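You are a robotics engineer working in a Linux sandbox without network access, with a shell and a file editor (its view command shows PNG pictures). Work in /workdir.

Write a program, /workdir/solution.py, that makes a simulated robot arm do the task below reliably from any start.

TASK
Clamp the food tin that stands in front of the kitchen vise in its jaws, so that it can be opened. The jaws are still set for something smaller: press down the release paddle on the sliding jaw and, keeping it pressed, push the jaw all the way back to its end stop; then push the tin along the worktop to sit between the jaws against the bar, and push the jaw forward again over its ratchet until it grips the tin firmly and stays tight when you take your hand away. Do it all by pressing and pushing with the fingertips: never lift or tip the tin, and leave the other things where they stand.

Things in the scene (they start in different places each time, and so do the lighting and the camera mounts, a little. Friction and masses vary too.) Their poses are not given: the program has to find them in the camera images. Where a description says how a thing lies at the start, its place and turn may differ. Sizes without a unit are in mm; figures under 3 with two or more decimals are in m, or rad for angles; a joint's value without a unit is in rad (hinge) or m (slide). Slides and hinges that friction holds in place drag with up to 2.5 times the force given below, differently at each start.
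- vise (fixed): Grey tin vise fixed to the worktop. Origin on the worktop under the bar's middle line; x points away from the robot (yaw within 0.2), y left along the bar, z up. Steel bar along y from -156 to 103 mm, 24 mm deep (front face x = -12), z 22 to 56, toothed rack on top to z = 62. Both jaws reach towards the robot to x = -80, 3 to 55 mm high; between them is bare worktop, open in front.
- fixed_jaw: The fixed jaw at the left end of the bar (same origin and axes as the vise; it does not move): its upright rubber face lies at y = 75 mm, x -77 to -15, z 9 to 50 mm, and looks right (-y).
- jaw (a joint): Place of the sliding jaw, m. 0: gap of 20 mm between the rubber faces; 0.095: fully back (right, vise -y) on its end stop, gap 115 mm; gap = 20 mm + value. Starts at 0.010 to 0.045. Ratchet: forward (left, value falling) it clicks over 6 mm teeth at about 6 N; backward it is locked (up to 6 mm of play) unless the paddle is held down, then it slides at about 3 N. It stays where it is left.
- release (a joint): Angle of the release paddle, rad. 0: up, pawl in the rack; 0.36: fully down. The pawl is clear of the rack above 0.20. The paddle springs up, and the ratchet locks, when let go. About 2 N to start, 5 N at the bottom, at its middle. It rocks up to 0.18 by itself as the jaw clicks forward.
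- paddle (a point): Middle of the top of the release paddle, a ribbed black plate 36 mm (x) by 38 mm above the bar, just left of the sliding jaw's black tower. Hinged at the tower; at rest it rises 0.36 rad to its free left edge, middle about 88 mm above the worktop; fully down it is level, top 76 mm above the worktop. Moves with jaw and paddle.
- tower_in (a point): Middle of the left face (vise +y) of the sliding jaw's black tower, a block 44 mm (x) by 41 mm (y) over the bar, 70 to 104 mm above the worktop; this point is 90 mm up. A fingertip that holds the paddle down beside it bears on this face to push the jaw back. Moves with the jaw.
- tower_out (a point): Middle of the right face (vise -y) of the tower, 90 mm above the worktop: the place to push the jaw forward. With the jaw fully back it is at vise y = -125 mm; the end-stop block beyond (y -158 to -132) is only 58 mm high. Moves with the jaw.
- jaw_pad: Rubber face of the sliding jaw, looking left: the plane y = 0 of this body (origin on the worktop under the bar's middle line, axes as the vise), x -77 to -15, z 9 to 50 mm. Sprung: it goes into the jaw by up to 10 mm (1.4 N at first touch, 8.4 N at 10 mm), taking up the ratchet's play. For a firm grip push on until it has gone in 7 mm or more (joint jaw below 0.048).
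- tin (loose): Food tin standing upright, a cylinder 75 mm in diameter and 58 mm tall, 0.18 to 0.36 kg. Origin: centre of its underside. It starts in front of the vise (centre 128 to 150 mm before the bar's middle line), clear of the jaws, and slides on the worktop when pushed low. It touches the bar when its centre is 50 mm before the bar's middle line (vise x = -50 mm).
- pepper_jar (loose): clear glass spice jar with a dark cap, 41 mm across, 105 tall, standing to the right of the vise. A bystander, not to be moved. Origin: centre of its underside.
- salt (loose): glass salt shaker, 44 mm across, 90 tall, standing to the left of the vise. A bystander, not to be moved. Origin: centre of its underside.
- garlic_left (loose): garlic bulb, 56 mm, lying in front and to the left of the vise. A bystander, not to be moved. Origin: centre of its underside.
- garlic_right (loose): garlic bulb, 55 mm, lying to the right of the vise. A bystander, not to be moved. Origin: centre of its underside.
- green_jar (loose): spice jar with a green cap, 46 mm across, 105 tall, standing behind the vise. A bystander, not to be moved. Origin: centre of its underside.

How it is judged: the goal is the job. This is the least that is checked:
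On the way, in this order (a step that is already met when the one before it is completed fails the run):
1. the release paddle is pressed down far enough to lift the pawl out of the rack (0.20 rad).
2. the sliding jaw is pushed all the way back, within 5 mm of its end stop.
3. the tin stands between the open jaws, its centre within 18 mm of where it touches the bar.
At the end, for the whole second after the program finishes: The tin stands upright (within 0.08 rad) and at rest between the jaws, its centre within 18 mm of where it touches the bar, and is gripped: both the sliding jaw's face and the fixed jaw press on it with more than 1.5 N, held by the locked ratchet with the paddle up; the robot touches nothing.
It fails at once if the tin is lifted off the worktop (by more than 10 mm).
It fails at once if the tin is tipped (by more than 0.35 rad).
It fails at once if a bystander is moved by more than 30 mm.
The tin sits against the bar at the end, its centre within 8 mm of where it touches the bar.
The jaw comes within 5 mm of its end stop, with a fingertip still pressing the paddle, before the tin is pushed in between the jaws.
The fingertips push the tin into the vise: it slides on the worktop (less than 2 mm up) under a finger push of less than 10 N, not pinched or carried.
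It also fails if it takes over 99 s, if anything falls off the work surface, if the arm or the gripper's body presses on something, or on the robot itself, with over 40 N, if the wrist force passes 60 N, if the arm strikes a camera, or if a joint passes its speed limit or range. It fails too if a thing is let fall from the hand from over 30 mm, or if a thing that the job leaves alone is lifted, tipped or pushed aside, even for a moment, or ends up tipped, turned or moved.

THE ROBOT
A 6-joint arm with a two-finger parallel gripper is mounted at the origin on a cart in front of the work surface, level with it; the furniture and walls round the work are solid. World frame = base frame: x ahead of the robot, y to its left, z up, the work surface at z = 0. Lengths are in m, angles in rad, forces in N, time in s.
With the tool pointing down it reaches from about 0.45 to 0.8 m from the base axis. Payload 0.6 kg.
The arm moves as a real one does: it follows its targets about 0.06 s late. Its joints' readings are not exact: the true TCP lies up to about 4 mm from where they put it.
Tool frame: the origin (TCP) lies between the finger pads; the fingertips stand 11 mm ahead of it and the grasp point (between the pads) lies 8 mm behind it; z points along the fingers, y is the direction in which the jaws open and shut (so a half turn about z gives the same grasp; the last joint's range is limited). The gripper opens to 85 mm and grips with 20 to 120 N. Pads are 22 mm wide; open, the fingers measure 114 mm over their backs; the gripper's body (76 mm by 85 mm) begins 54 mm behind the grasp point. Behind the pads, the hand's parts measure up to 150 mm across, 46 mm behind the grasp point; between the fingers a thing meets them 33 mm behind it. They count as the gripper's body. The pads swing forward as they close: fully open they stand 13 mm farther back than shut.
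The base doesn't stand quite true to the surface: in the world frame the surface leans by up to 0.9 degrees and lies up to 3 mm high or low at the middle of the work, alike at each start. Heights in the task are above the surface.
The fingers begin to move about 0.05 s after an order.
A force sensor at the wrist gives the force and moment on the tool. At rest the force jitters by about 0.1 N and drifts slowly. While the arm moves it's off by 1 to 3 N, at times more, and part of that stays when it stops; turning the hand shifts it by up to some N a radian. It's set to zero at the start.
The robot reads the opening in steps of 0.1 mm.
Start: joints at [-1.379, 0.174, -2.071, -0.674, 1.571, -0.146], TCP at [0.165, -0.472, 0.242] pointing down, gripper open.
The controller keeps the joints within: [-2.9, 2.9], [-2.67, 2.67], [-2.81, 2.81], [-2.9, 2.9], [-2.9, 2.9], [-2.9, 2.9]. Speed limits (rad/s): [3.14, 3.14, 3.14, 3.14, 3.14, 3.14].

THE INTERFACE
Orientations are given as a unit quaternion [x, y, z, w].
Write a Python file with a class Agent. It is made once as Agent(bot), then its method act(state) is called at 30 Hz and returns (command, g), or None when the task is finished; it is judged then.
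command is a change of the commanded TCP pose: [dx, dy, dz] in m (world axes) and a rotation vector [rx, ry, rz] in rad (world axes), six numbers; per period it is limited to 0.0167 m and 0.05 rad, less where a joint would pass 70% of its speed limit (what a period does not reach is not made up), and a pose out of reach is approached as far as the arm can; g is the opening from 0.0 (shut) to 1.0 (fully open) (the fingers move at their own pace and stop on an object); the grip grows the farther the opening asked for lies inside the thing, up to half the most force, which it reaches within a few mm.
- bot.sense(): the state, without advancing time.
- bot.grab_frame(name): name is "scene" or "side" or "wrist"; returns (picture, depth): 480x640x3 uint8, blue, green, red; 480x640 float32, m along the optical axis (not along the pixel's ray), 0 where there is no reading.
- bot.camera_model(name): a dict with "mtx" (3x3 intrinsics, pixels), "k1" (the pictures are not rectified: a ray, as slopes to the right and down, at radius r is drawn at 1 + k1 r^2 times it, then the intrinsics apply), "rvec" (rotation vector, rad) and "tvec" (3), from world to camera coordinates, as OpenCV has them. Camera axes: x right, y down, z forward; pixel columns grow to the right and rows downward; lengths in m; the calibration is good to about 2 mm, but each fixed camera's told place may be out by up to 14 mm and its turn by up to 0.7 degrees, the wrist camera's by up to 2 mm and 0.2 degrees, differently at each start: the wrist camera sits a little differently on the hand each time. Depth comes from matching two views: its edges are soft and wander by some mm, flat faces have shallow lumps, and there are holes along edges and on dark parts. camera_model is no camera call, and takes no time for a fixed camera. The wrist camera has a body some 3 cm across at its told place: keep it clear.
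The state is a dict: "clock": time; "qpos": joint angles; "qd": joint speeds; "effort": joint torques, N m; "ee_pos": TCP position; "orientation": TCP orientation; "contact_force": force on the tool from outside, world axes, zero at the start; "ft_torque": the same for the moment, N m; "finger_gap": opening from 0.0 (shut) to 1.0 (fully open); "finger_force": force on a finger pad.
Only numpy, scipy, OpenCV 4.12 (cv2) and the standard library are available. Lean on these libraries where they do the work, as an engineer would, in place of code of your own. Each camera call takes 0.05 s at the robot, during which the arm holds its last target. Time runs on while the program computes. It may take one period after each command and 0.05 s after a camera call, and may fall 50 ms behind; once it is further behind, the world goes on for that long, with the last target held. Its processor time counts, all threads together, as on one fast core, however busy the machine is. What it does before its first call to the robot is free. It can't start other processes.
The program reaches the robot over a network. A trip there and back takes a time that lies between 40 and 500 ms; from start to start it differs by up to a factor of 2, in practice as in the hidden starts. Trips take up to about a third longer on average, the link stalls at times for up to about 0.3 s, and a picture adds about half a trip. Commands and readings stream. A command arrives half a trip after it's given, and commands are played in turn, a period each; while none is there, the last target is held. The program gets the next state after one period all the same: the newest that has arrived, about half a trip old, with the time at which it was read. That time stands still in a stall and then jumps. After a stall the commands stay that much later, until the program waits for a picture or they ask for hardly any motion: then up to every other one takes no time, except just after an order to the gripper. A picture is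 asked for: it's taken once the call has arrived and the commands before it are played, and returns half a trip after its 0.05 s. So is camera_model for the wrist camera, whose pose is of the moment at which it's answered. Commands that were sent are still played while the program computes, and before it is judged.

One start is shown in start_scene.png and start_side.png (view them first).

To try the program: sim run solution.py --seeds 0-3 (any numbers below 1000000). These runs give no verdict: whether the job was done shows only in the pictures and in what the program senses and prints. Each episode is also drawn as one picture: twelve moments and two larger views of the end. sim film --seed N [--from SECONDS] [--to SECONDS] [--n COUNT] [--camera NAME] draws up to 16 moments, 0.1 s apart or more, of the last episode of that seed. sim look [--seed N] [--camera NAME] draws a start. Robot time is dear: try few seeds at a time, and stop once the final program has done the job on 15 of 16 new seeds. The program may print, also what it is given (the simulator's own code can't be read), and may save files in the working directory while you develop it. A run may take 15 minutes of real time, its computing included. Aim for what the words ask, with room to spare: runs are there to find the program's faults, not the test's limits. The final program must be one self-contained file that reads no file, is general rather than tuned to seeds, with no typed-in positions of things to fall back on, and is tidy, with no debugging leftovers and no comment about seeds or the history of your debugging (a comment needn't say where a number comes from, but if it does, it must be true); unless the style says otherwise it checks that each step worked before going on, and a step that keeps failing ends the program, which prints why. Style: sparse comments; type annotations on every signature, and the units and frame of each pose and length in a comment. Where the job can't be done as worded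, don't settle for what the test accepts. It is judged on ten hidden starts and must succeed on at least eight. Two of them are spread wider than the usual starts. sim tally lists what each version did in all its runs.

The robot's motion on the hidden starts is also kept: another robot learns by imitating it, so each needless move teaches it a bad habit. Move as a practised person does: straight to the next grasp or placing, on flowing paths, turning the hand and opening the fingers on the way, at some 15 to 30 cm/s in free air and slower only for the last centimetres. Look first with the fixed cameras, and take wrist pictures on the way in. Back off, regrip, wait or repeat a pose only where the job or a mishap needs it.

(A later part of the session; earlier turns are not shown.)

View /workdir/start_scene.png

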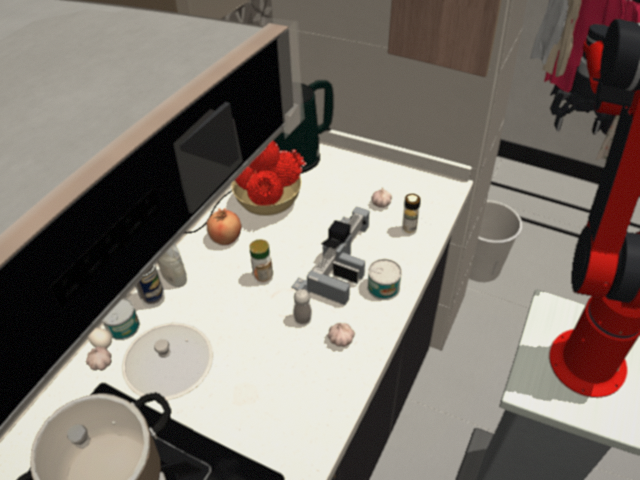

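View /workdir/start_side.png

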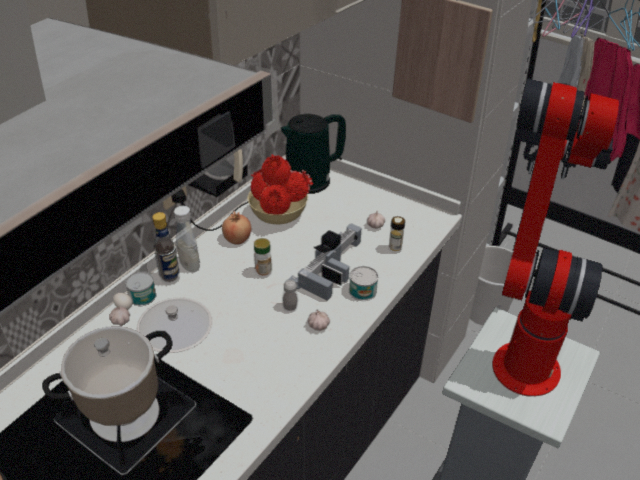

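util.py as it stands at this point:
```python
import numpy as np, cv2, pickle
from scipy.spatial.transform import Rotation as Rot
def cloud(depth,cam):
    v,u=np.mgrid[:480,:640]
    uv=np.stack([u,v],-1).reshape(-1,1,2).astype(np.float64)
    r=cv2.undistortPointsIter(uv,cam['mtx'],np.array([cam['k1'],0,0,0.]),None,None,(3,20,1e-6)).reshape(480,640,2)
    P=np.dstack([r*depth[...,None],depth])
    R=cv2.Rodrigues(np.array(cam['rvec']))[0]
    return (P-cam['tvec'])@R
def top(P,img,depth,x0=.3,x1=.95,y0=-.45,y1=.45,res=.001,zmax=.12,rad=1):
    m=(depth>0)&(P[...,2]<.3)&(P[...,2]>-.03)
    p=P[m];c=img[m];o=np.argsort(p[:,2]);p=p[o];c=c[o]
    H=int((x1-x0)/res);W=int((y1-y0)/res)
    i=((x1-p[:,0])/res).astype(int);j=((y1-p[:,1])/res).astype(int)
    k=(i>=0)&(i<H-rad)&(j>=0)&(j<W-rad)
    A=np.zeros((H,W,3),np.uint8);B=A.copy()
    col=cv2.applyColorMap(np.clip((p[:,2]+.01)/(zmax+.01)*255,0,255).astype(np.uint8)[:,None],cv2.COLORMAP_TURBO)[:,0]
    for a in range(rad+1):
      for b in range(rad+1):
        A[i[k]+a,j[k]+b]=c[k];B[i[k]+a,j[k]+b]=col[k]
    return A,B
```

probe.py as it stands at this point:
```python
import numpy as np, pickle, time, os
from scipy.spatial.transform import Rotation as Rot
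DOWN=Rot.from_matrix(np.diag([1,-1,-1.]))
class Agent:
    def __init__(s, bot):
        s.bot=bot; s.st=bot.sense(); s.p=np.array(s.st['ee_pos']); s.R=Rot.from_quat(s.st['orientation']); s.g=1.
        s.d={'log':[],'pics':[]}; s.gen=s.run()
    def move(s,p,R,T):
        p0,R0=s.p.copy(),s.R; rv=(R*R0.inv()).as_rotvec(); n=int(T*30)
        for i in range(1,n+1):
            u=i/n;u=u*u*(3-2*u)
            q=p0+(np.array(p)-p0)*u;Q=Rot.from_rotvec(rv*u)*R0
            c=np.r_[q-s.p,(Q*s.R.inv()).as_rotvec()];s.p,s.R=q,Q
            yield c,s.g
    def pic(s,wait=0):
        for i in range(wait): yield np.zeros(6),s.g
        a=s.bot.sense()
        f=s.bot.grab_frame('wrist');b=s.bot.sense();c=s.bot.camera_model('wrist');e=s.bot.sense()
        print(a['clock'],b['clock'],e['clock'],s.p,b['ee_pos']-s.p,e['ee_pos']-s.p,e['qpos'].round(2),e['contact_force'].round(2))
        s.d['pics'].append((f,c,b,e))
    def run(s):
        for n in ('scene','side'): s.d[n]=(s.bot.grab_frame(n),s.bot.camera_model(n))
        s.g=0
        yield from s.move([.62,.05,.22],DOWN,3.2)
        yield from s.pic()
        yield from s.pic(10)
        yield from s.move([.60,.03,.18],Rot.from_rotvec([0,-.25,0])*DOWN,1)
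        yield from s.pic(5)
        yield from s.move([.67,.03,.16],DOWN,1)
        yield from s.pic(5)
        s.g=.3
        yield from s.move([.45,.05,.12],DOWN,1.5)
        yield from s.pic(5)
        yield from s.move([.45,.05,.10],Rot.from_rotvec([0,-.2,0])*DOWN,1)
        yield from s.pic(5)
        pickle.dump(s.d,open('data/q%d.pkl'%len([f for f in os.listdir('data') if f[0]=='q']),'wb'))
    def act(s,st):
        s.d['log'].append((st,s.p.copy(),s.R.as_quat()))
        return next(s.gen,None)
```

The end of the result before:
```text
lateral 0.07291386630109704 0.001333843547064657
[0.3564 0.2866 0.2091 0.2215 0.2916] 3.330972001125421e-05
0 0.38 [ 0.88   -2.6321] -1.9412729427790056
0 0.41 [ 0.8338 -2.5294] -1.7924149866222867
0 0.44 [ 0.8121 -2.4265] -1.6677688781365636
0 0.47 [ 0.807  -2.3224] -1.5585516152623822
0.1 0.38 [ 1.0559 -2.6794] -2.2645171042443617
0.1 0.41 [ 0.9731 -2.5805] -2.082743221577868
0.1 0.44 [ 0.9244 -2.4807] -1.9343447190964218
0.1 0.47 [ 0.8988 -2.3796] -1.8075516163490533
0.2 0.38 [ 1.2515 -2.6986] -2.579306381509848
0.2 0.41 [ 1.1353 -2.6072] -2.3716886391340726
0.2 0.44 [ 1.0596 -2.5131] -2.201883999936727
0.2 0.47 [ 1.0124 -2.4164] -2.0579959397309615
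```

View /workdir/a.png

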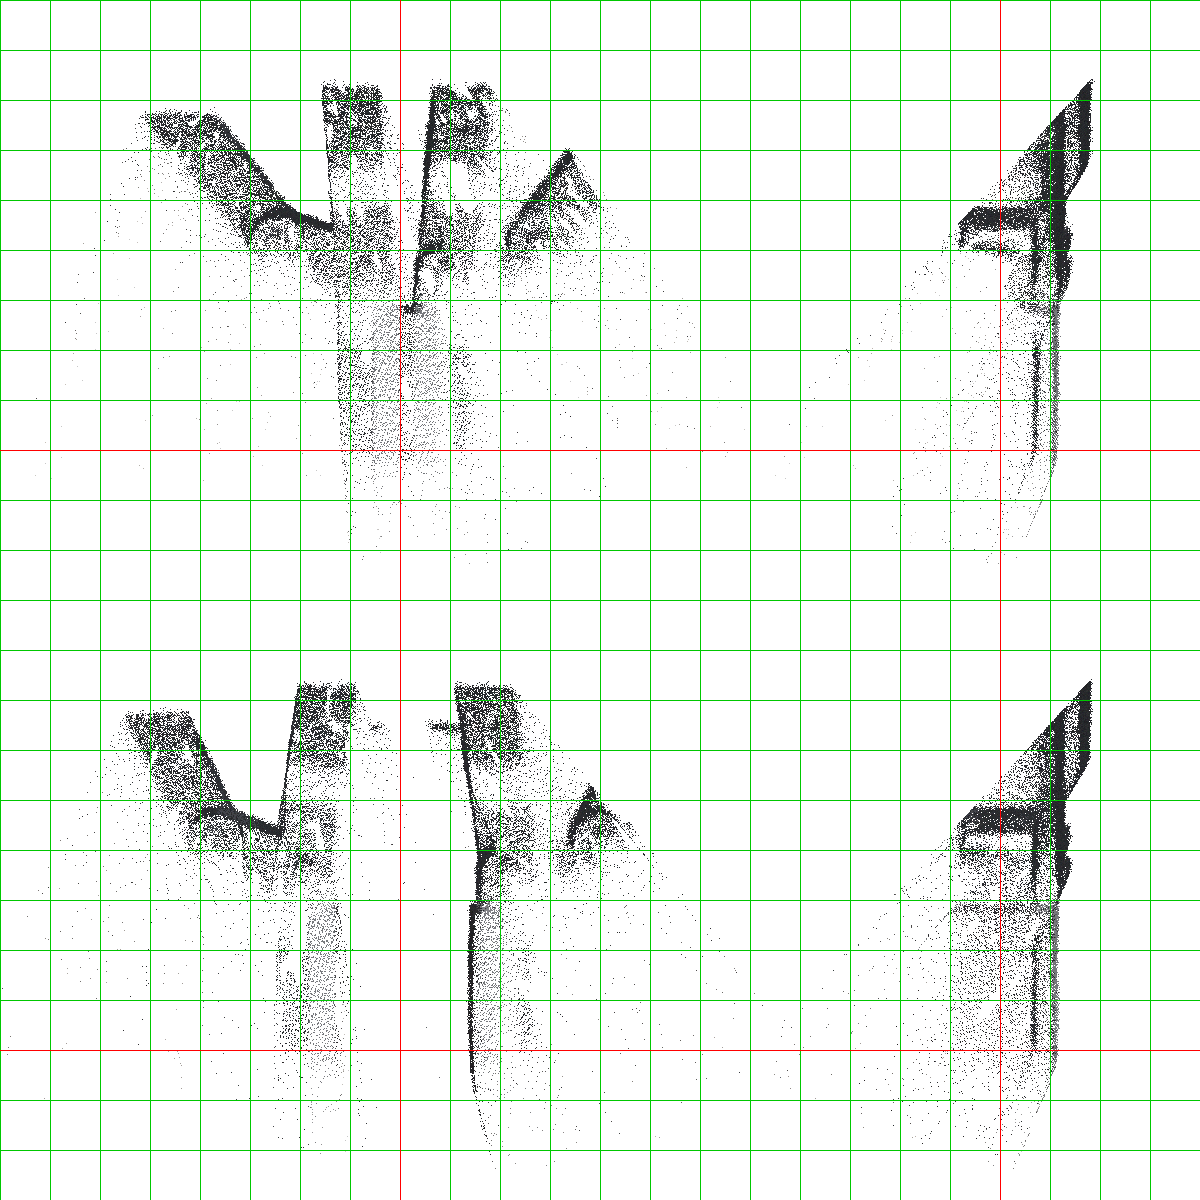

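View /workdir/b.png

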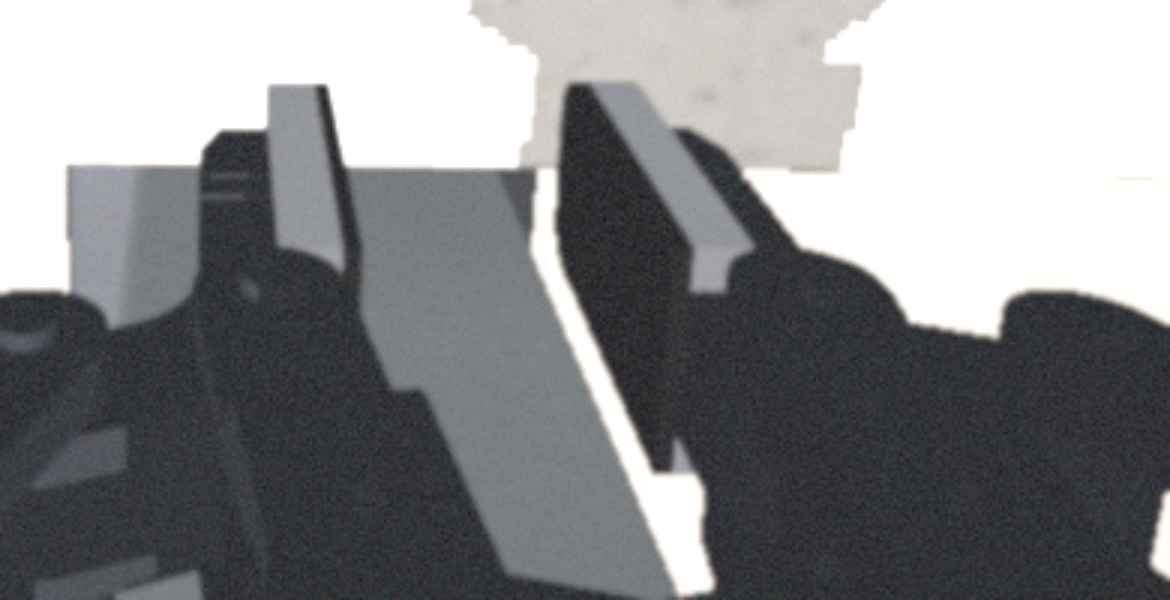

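```bash
cd /workdir; cat > v.py <<'E'
from util import *
d=pickle.load(open('data/q0.pkl','rb'))
(im,de),cam=d['pics'][2][:2]
P=cloud(de,cam)
A,B=top(P,im,de,.52,.72,-.15,.05,res=.00025,rad=2)
for I in (A,B): I[::40]=(0,120,0);I[:,::40]=(0,120,0)
cv2.imwrite('a.png',np.hstack([A,B]))
for u,v in[(100,100),(500,120),(100,300),(395,270),(480,250),(600,260),(550,330)]: print(u,v,P[v,u])
E
python3 v.py
```

View /workdir/a.png

```text
100 100 [ 0.73174173  0.20313563 -0.00324946]
500 120 [ 0.71764217 -0.07868653 -0.00187166]
100 300 [ 0.5906796   0.20415667 -0.00287552]
395 270 [0.61555861 0.00393362 0.05376001]
480 250 [ 0.62746745 -0.04545888  0.05623854]
600 260 [ 0.62286972 -0.09930713  0.08299824]
550 330 [ 0.57984102 -0.08813203  0.05253045]
```

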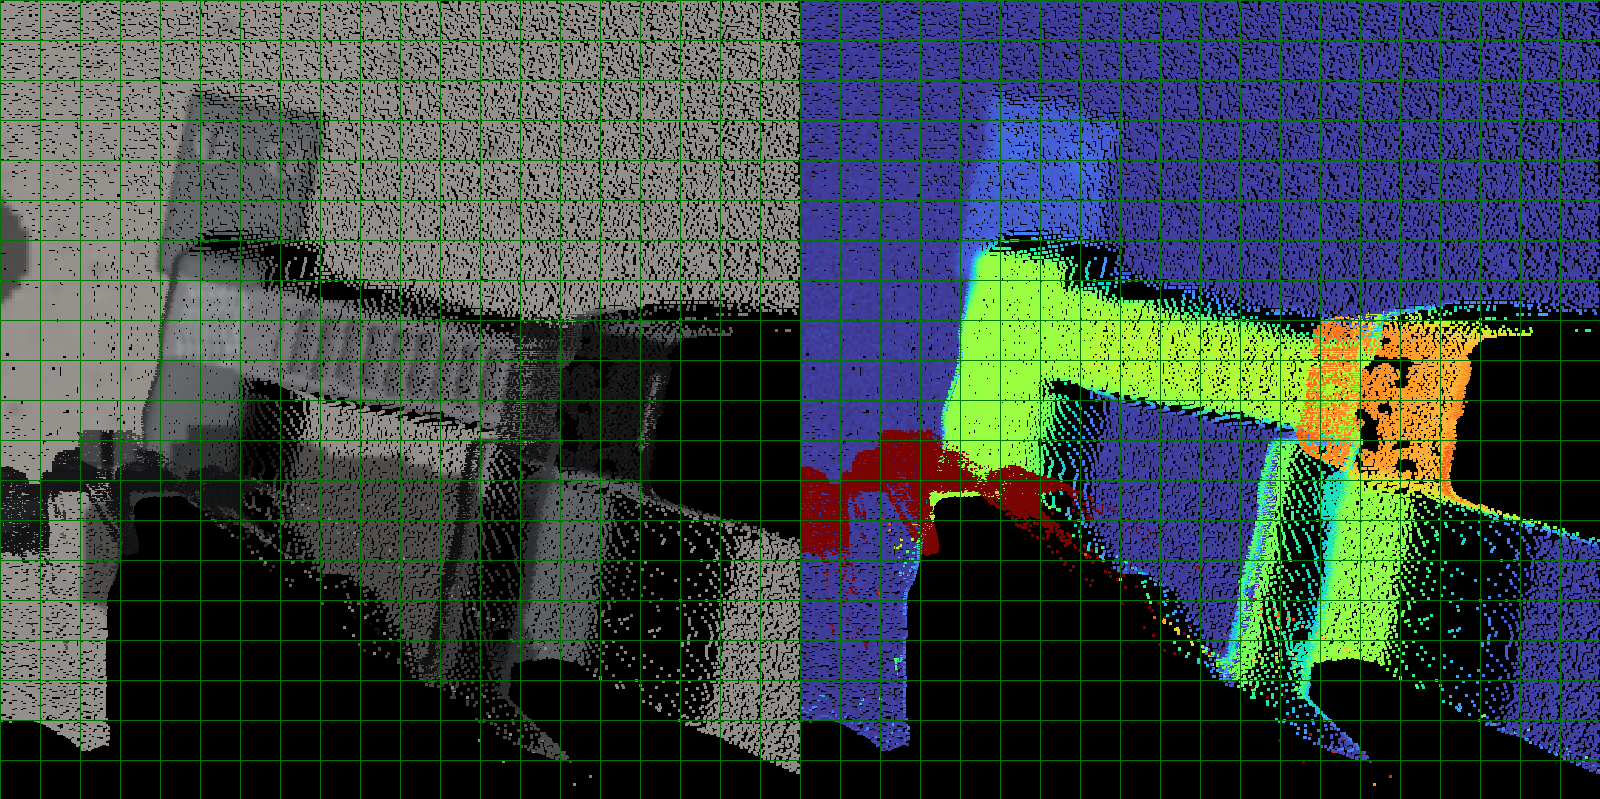

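```bash
cd /workdir; python3 - <<'E'
s=open('probe.py').read()
a=s.index("        s.g=0\n");b=s.index("        pickle.dump")
s=s[:a]+'''        s.g=0
        V=Rot.from_rotvec([0,0,-.19]);o=np.array([.622,-.089,-.003]);W=lambda x,y,z:o+V.apply([x,y,z])
        SIDE=V*Rot.from_rotvec([0,0,-np.pi/2])*DOWN;FWD=V*DOWN
        yield from s.move(W(-.035,-.02,.22),SIDE,3.0)
        yield from s.pic(3)
        e=s.bot.sense();s.p=np.array(e['ee_pos']);s.R=Rot.from_quat(e['orientation'])
        yield from s.move(W(-.02,-.01,.17),SIDE,.7)
        yield from s.pic(3)
        yield from s.move(W(-.17,.03,.15),FWD,1.7)
        yield from s.pic(3)
        yield from s.move(W(-.19,.03,.10),Rot.from_rotvec([0,-.12,0])*FWD,.7)
        yield from s.pic(3)
        yield from s.move(W(-.11,.089,.11),FWD,.7)
        yield from s.move(W(-.097,.089,.055),FWD,.7)
        for i in range(20): yield np.zeros(6),0
        f0=s.d['log'][-1][0]['contact_force'];s.d['mark']=len(s.d['log'])
        for i in range(150):
            if np.linalg.norm(s.d['log'][-1][0]['contact_force']-f0)>3.5: break
            c=V.apply([.003/30,0,0]);s.p=s.p+c
            yield np.r_[c,0,0,0],0
        for i in range(45): yield np.zeros(6),0
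        yield from s.move(W(-.11,.089,.07),FWD,.5)
        for i in range(10): yield np.zeros(6),0
'''+s[b:]
open('probe.py','w').write(s)
E
sim run probe.py --seeds 0; cat > v.py <<'E'
from util import *
np.set_printoptions(precision=1,suppress=True,linewidth=170)
d=pickle.load(open('data/q1.pkl','rb'))
ims=[f[0] for f,c,b,e in d['pics']]
cv2.imwrite('a.png',cv2.resize(np.vstack([np.hstack(ims[:2]),np.hstack(ims[2:])]),None,fx=1.5,fy=1.5))
V=Rot.from_rotvec([0,0,-.19]).inv();o=np.array([.622,-.089,-.003])
for st,p,q in d['log'][d['mark']-20::3]: print(round(st['clock'],2),V.apply(p-o)*1000,V.apply(st['ee_pos']-o)*1000,V.apply(st['contact_force']))
E
python3 v.py
```

View /workdir/a.png

```text
seed 0: ran (20.52 s)
  peaks (forces smoothed over 0.04 s; joint_speed as a share of its limit): {'wrist_N': 18.97, 'joint_speed': 0.42}
  printed:
    4.0583 4.6 4.95 [ 0.58385267 -0.10203002  0.217     ] [ 0.00076952 -0.00501873  0.00750981] [ 0.00092037 -0.00500823  0.00765355] [-0.3   0.43 -1.77 -0.63  1.55  1.46] [ 0.37 -0.05 -0.5 ]
    5.7333 6.325 6.65 [ 0.60047133 -0.09504286  0.167     ] [ 0.00029111 -0.00011645  0.00020783] [ 2.62499788e-04 -4.57233374e-05  3.15676309e-04] [-0.28  0.57 -1.79 -0.79  1.57  1.48] [ 0.5  -0.05 -0.36]
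    8.4333 8.9917 9.3417 [ 0.46072505 -0.02743386  0.147     ] [ 0.00069967 -0.00011175  0.0013167 ] [1.74417834e-04 4.29044716e-05 3.29915166e-04] [-0.22  0.35 -2.34 -1.12  1.57 -0.03] [-1.   -0.2  -0.18]
    10.1583 10.75 11.1 [ 0.44108496 -0.02365668  0.097     ] [6.90352211e-04 1.19847018e-05 4.24331861e-04] [ 1.54658507e-04 -2.80694929e-05  2.26405263e-04] [-0.23  0.63 -2.54 -1.72  1.6  -0.04] [-1.02 -0.24 -0.29]
seed 0 drawn, picture: /workdir/pics/film_5_0.png
1 run
12.52 [-97.  89.  55.] [-105.5   89.2   85.8] [-1.3  0.5 -0.2]
12.62 [-97.  89.  55.] [-102.8   89.1   72.6] [-1.2 -0.2 -0.2]
12.73 [-97.  89.  55.] [-100.5   89.    61.2] [-1.1 -0.7 -0.3]
12.83 [-97.  89.  55.] [-98.9  89.   54.7] [-1.2 -0.3 -0.5]
12.93 [-97.  89.  55.] [-97.9  89.   53.8] [-1.1 -0.6 -0.6]
13.02 [-97.  89.  55.] [-97.1  89.1  54.6] [-0.7 -0.5 -0.1]
13.13 [-97.  89.  55.] [-97.   89.1  55. ] [-1.  -0.4  0.1]
13.23 [-96.8  89.   55. ] [-97.   89.1  55.1] [-1.  -0.3 -0.3]
13.32 [-96.5  89.   55. ] [-96.9  89.1  55.2] [-1.  -0.6 -0.2]
13.41 [-96.2  89.   55. ] [-96.9  89.   55.2] [-1.1 -0.5 -0.2]
13.53 [-95.9  89.   55. ] [-96.9  89.   55.2] [-1.  -0.5 -0.1]
13.62 [-95.6  89.   55. ] [-96.7  89.   55.3] [-1.3 -0.5 -0.4]
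13.72 [-95.3  89.   55. ] [-96.2  89.   55.5] [-1.2 -0.5 -0.2]
13.82 [-95.  89.  55.] [-96.   89.   55.6] [-1.1 -0.5 -0.3]
13.93 [-94.7  89.   55. ] [-95.6  89.   55.8] [-1.1 -0.5 -0.1]
14.03 [-94.4  89.   55. ] [-95.2  89.   55.9] [-1.2 -0.4 -0.1]
14.12 [-94.1  89.   55. ] [-95.1  89.   55.6] [-1.1 -0.4 -0.1]
14.2 [-93.8  89.   55. ] [-94.9  89.   55.4] [-1.1 -0.3 -0.2]
14.32 [-93.5  89.   55. ] [-94.6  89.   55.3] [-1.1 -0.3 -0.2]
14.43 [-93.2  89.   55. ] [-94.4  89.   55.2] [-1.2 -0.4 -0.3]
14.49 [-92.9  89.   55. ] [-94.1  89.   55.2] [-1.2 -0.3 -0.1]
14.62 [-92.6  89.   55. ] [-93.8  89.   55.2] [-1.1 -0.5 -0.3]
14.71 [-92.3  89.   55. ] [-93.5  89.   55.2] [-1.1 -0.4 -0.2]
14.82 [-92.  89.  55.] [-93.2  89.   55.2] [-1.2 -0.4 -0.2]
14.93 [-91.7  89.   55. ] [-92.9  89.   55.2] [-1.1 -0.5 -0.3]
15.03 [-91.4  89.   55. ] [-92.5  89.   55.2] [-1.1 -0.5 -0.2]
15.13 [-91.1  89.   55. ] [-92.2  89.   55.2] [-1.3 -0.4 -0.1]
15.22 [-90.8  89.   55. ] [-92.   89.   55.2] [-1.2 -0.4 -0.1]
15.32 [-90.5  89.   55. ] [-91.7  89.   55.2] [-1.2 -0.5 -0.2]
15.43 [-90.2  89.   55. ] [-91.3  89.   55.2] [-1.2 -0.4 -0.2]
15.53 [-89.9  89.   55. ] [-91.1  89.   55.2] [-1.3 -0.5 -0.3]
15.62 [-89.6  89.   55. ] [-90.8  89.   55.2] [-1.  -0.3 -0.2]
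15.73 [-89.3  89.   55. ] [-90.4  89.   55.2] [-1.  -0.3 -0.2]
15.81 [-89.  89.  55.] [-90.2  89.   55.2] [-1.1 -0.5 -0.2]
15.93 [-88.7  89.   55. ] [-89.9  89.   55.2] [-1.1 -0.3 -0.4]
16.02 [-88.4  89.   55. ] [-89.6  89.   55.2] [-1.2 -0.4 -0.2]
16.12 [-88.1  89.   55. ] [-89.3  89.   55.1] [-1.  -0.3 -0.3]
16.23 [-87.8  89.   55. ] [-89.   89.   55.2] [-1.1 -0.3 -0.3]
16.32 [-87.5  89.   55. ] [-88.7  89.   55.2] [-1.2 -0.4 -0.1]
16.4 [-87.2  89.   55. ] [-88.5  89.   55.2] [-1.3 -0.5 -0.2]
16.52 [-86.9  89.   55. ] [-88.4  89.   55.1] [-4.3 -0.6  2.7]
16.62 [-86.9  89.   55. ] [-88.3  89.   55.1] [-7.4 -1.1  5.4]
16.71 [-86.9  89.   55. ] [-88.3  89.   55.1] [-9.2 -1.3  7.1]
16.82 [-86.9  89.   55. ] [-88.3  89.   55.1] [-11.5  -1.7   9.2]
16.93 [-86.9  89.   55. ] [-88.3  89.   55.1] [-14.3  -2.1  11.9]
17.03 [-86.9  89.   55. ] [-88.2  89.   55. ] [-15.1  -2.2  12.7]
17.11 [-86.9  89.   55. ] [-88.2  89.   55.1] [-15.1  -2.2  12.7]
17.2 [-86.9  89.   55. ] [-88.3  89.   55.1] [-15.1  -2.3  12.7]
17.32 [-86.9  89.   55. ] [-88.2  89.   55.1] [-15.2  -2.2  12.5]
17.43 [-86.9  89.   55. ] [-88.2  89.   55.1] [-15.2  -2.2  12.6]
17.52 [-86.9  89.   55. ] [-88.2  89.   55.1] [-15.2  -2.2  12.6]
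17.62 [-86.9  89.   55. ] [-88.3  89.   55. ] [-15.1  -2.2  12.6]
17.71 [-86.9  89.   55. ] [-88.2  89.   55.1] [-15.2  -2.3  12.6]
17.82 [-86.9  89.   55. ] [-88.3  89.   55. ] [-15.1  -2.2  12.6]
17.89 [-86.9  89.   55. ] [-88.3  89.   55.1] [-15.2  -2.1  12.6]
18.01 [-86.9  89.   55. ] [-88.2  89.   55.1] [-15.2  -2.2  12.7]
18.12 [-89.3  89.   56.6] [-88.3  89.   55. ] [-15.1  -2.1  12.6]
18.23 [-95.   89.   60.3] [-88.2  89.   55.1] [-15.1  -2.3  12.6]
18.32 [-101.9   89.    64.7] [-88.3  89.   55.1] [-15.1  -2.2  12.6]
18.42 [-107.6   89.    68.4] [-88.2  89.   55.1] [-15.1  -2.2  12.6]
18.52 [-110.   89.   70.] [-88.8  88.8  55.5] [ 0.1 -0.5 -0.8]
18.62 [-110.   89.   70.] [-94.   88.6  59.2] [-1.3  0.5 -0.9]
18.72 [-110.   89.   70.] [-100.3   88.4   63.8] [-0.9 -0.3 -0.1]
18.82 [-110.   89.   70.] [-106.5   88.7   68.3] [-1.5  0.5  0.1]
```

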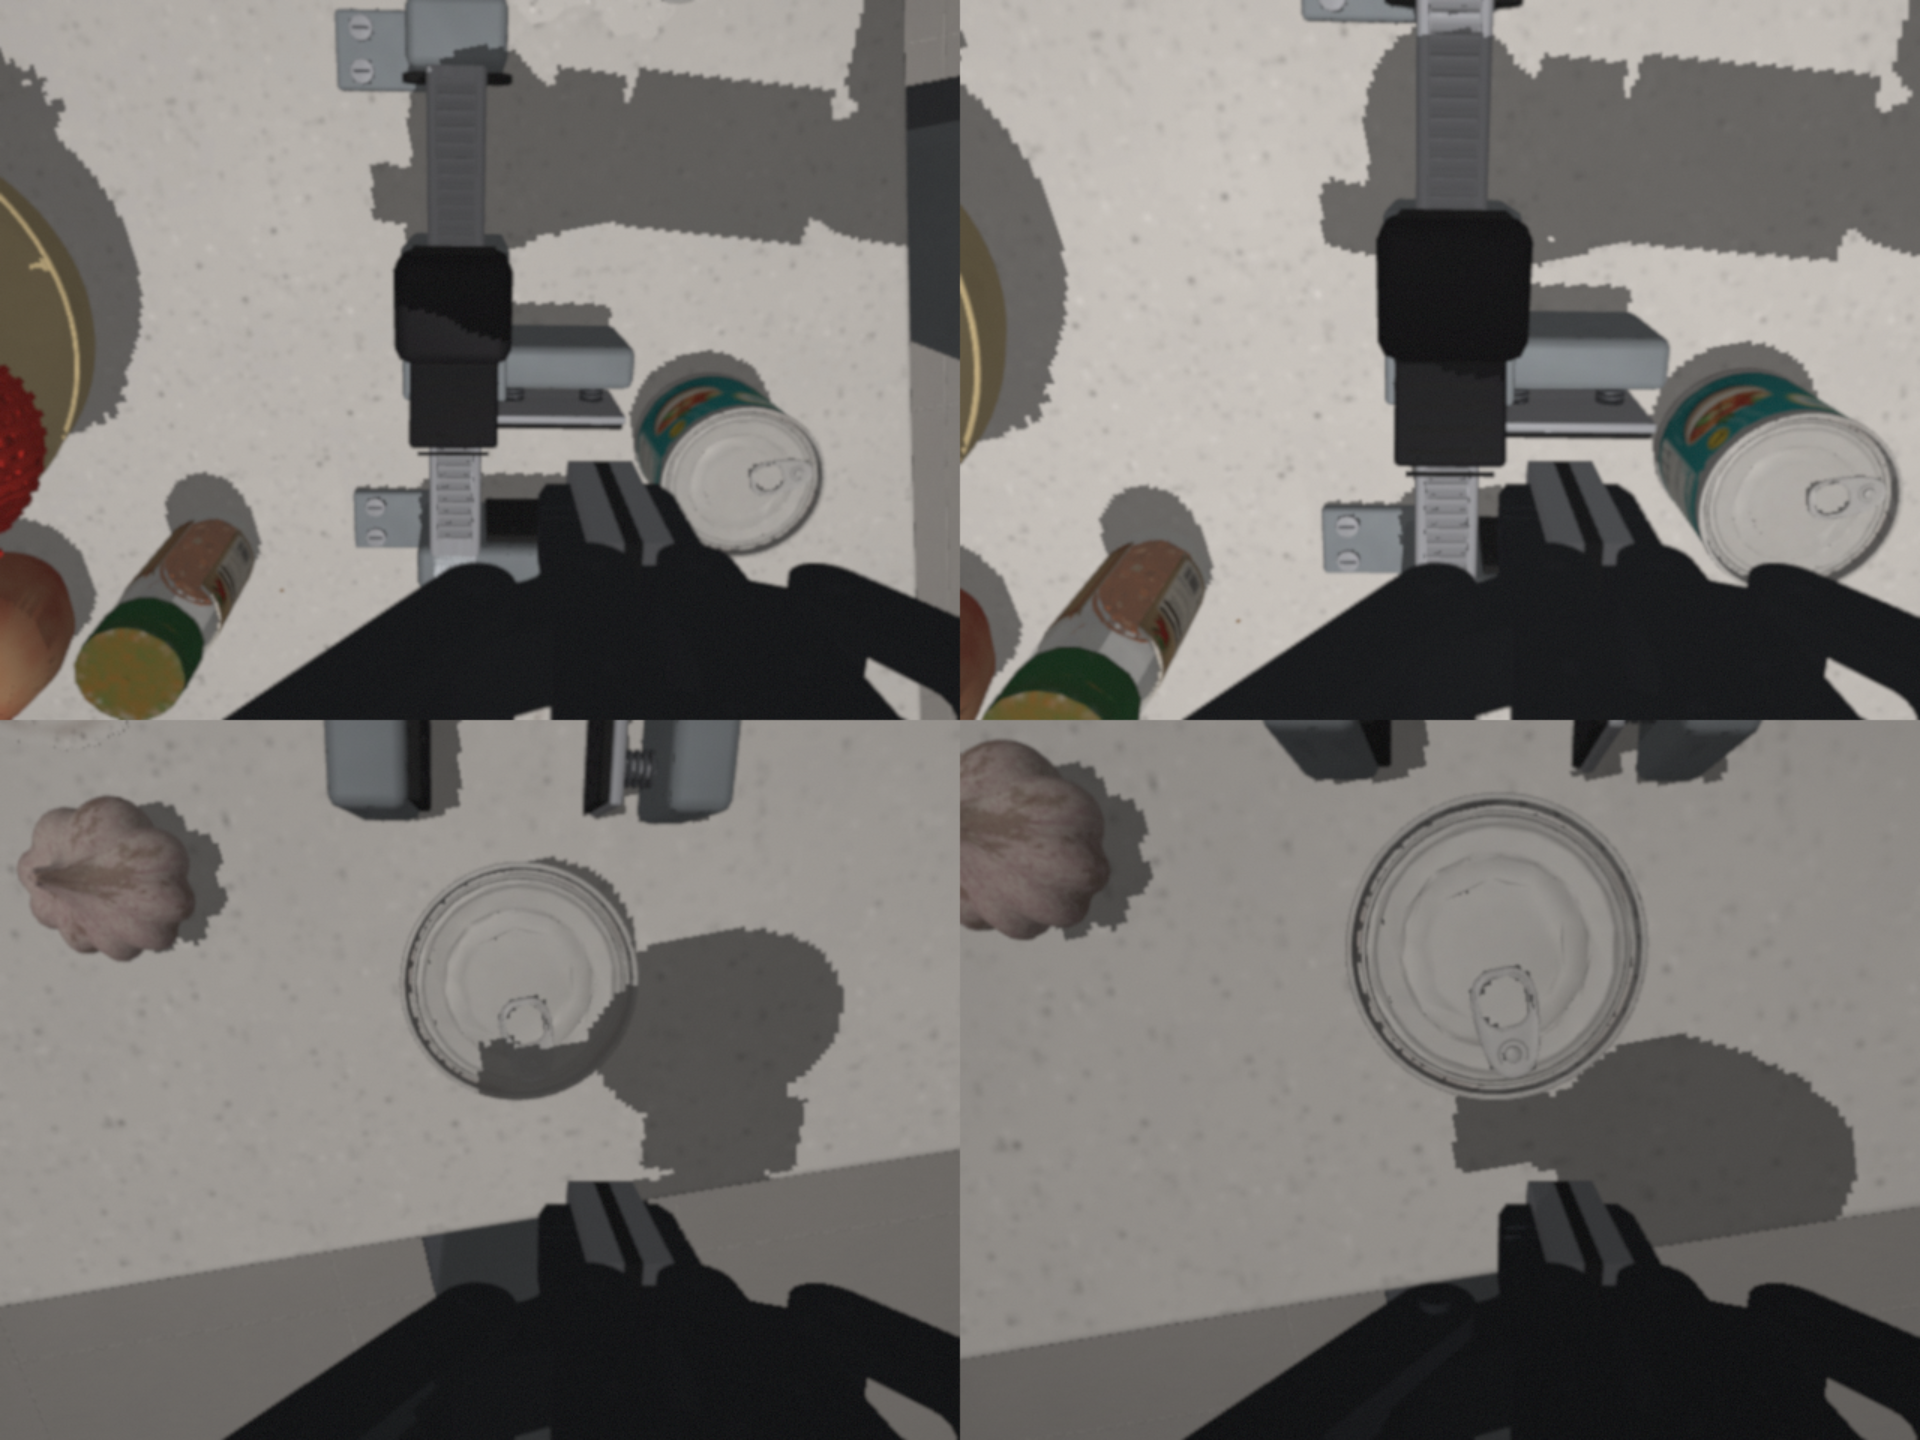

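```bash
cd /workdir; cat >> util.py <<'E'
def proj(P,cam):
    return cv2.projectPoints(P.reshape(-1,3),np.array(cam['rvec']),np.array(cam['tvec']),cam['mtx'],np.array([cam['k1'],0,0,0.]))[0].reshape(P.shape[:-1]+(2,))
def plane(P,de):
    p=P[(de>0)&(abs(P[...,2])<.02)][::20];k=np.array([0,0,np.median(p[:,2])]);A=np.c_[p[:,:2],np.ones(len(p))]
    for t in (.006,.003,.002,.002):
        m=abs(A@k-p[:,2])<t;k=np.linalg.lstsq(A[m],p[m,2],rcond=None)[0]
    return k
E
cat > v.py <<'E'
from util import *
d=pickle.load(open('data/q1.pkl','rb'))
V=Rot.from_rotvec([0,0,-.19]).as_matrix();o=np.array([.622,-.089,0])
for f,c,b,e in d['pics']:
    P=cloud(f[1],c);k=plane(P,f[1]);print(k,k@[.55,-.05,1])
def rect(i,z,xr,yr,s=5):
    (im,de),cam=d['pics'][i][:2];P=cloud(de,cam);k=plane(P,de)
    H=(P[...,2]-P[...,:2]@k[:2]-k[2]).astype(np.float32);H[de==0]=-.01
    X,Y=np.meshgrid(np.arange(xr[1],xr[0],-1/s),np.arange(yr[1],yr[0],-1/s),indexing='ij')
    W=np.dstack([X,Y,X*0])/1000@V.T+o;W[...,2]=W[...,:2]@k[:2]+k[2]+z/1000
    uv=proj(W,cam).astype(np.float32)
    A=cv2.remap(im,uv,None,cv2.INTER_CUBIC);A=(255*(A/255.)**.6).astype(np.uint8);h=cv2.remap(H,uv,None,cv2.INTER_NEAREST)
    B=cv2.applyColorMap(np.clip((h+.01)/.13*255,0,255).astype(np.uint8),cv2.COLORMAP_TURBO)
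    for I in (A,B):
        I[::10*s,::3]=(0,160,0);I[::3,::10*s]=(0,160,0);I[xr[1]*s]=(0,0,255);I[:,yr[1]*s]=(0,0,255)
    return A,B
cv2.imwrite('a.png',np.vstack(rect(0,56,(-90,40),(-180,120))))
cv2.imwrite('b.png',np.vstack([np.hstack(rect(0,100,(-40,40),(-100,40),6)),np.hstack(rect(1,100,(-40,40),(-100,40),6))]))
cv2.imwrite('c.png',np.vstack([np.hstack(rect(i,58,(-180,1),(-50,110),4))[240:] for i in (0,2,3)]))
E
python3 v.py
```

View /workdir/a.png

View /workdir/b.png

View /workdir/c.png

```text
[ 0.00740655 -0.0080411  -0.00382329] 0.0006523635092517601
[ 0.0087564  -0.00803127 -0.00433355] 0.0008840326703827188
[ 0.00101754 -0.00493524 -0.00228087] -0.001474457059782459
[ 0.00441543 -0.00547498 -0.00233588] 0.0003663554525848091
```

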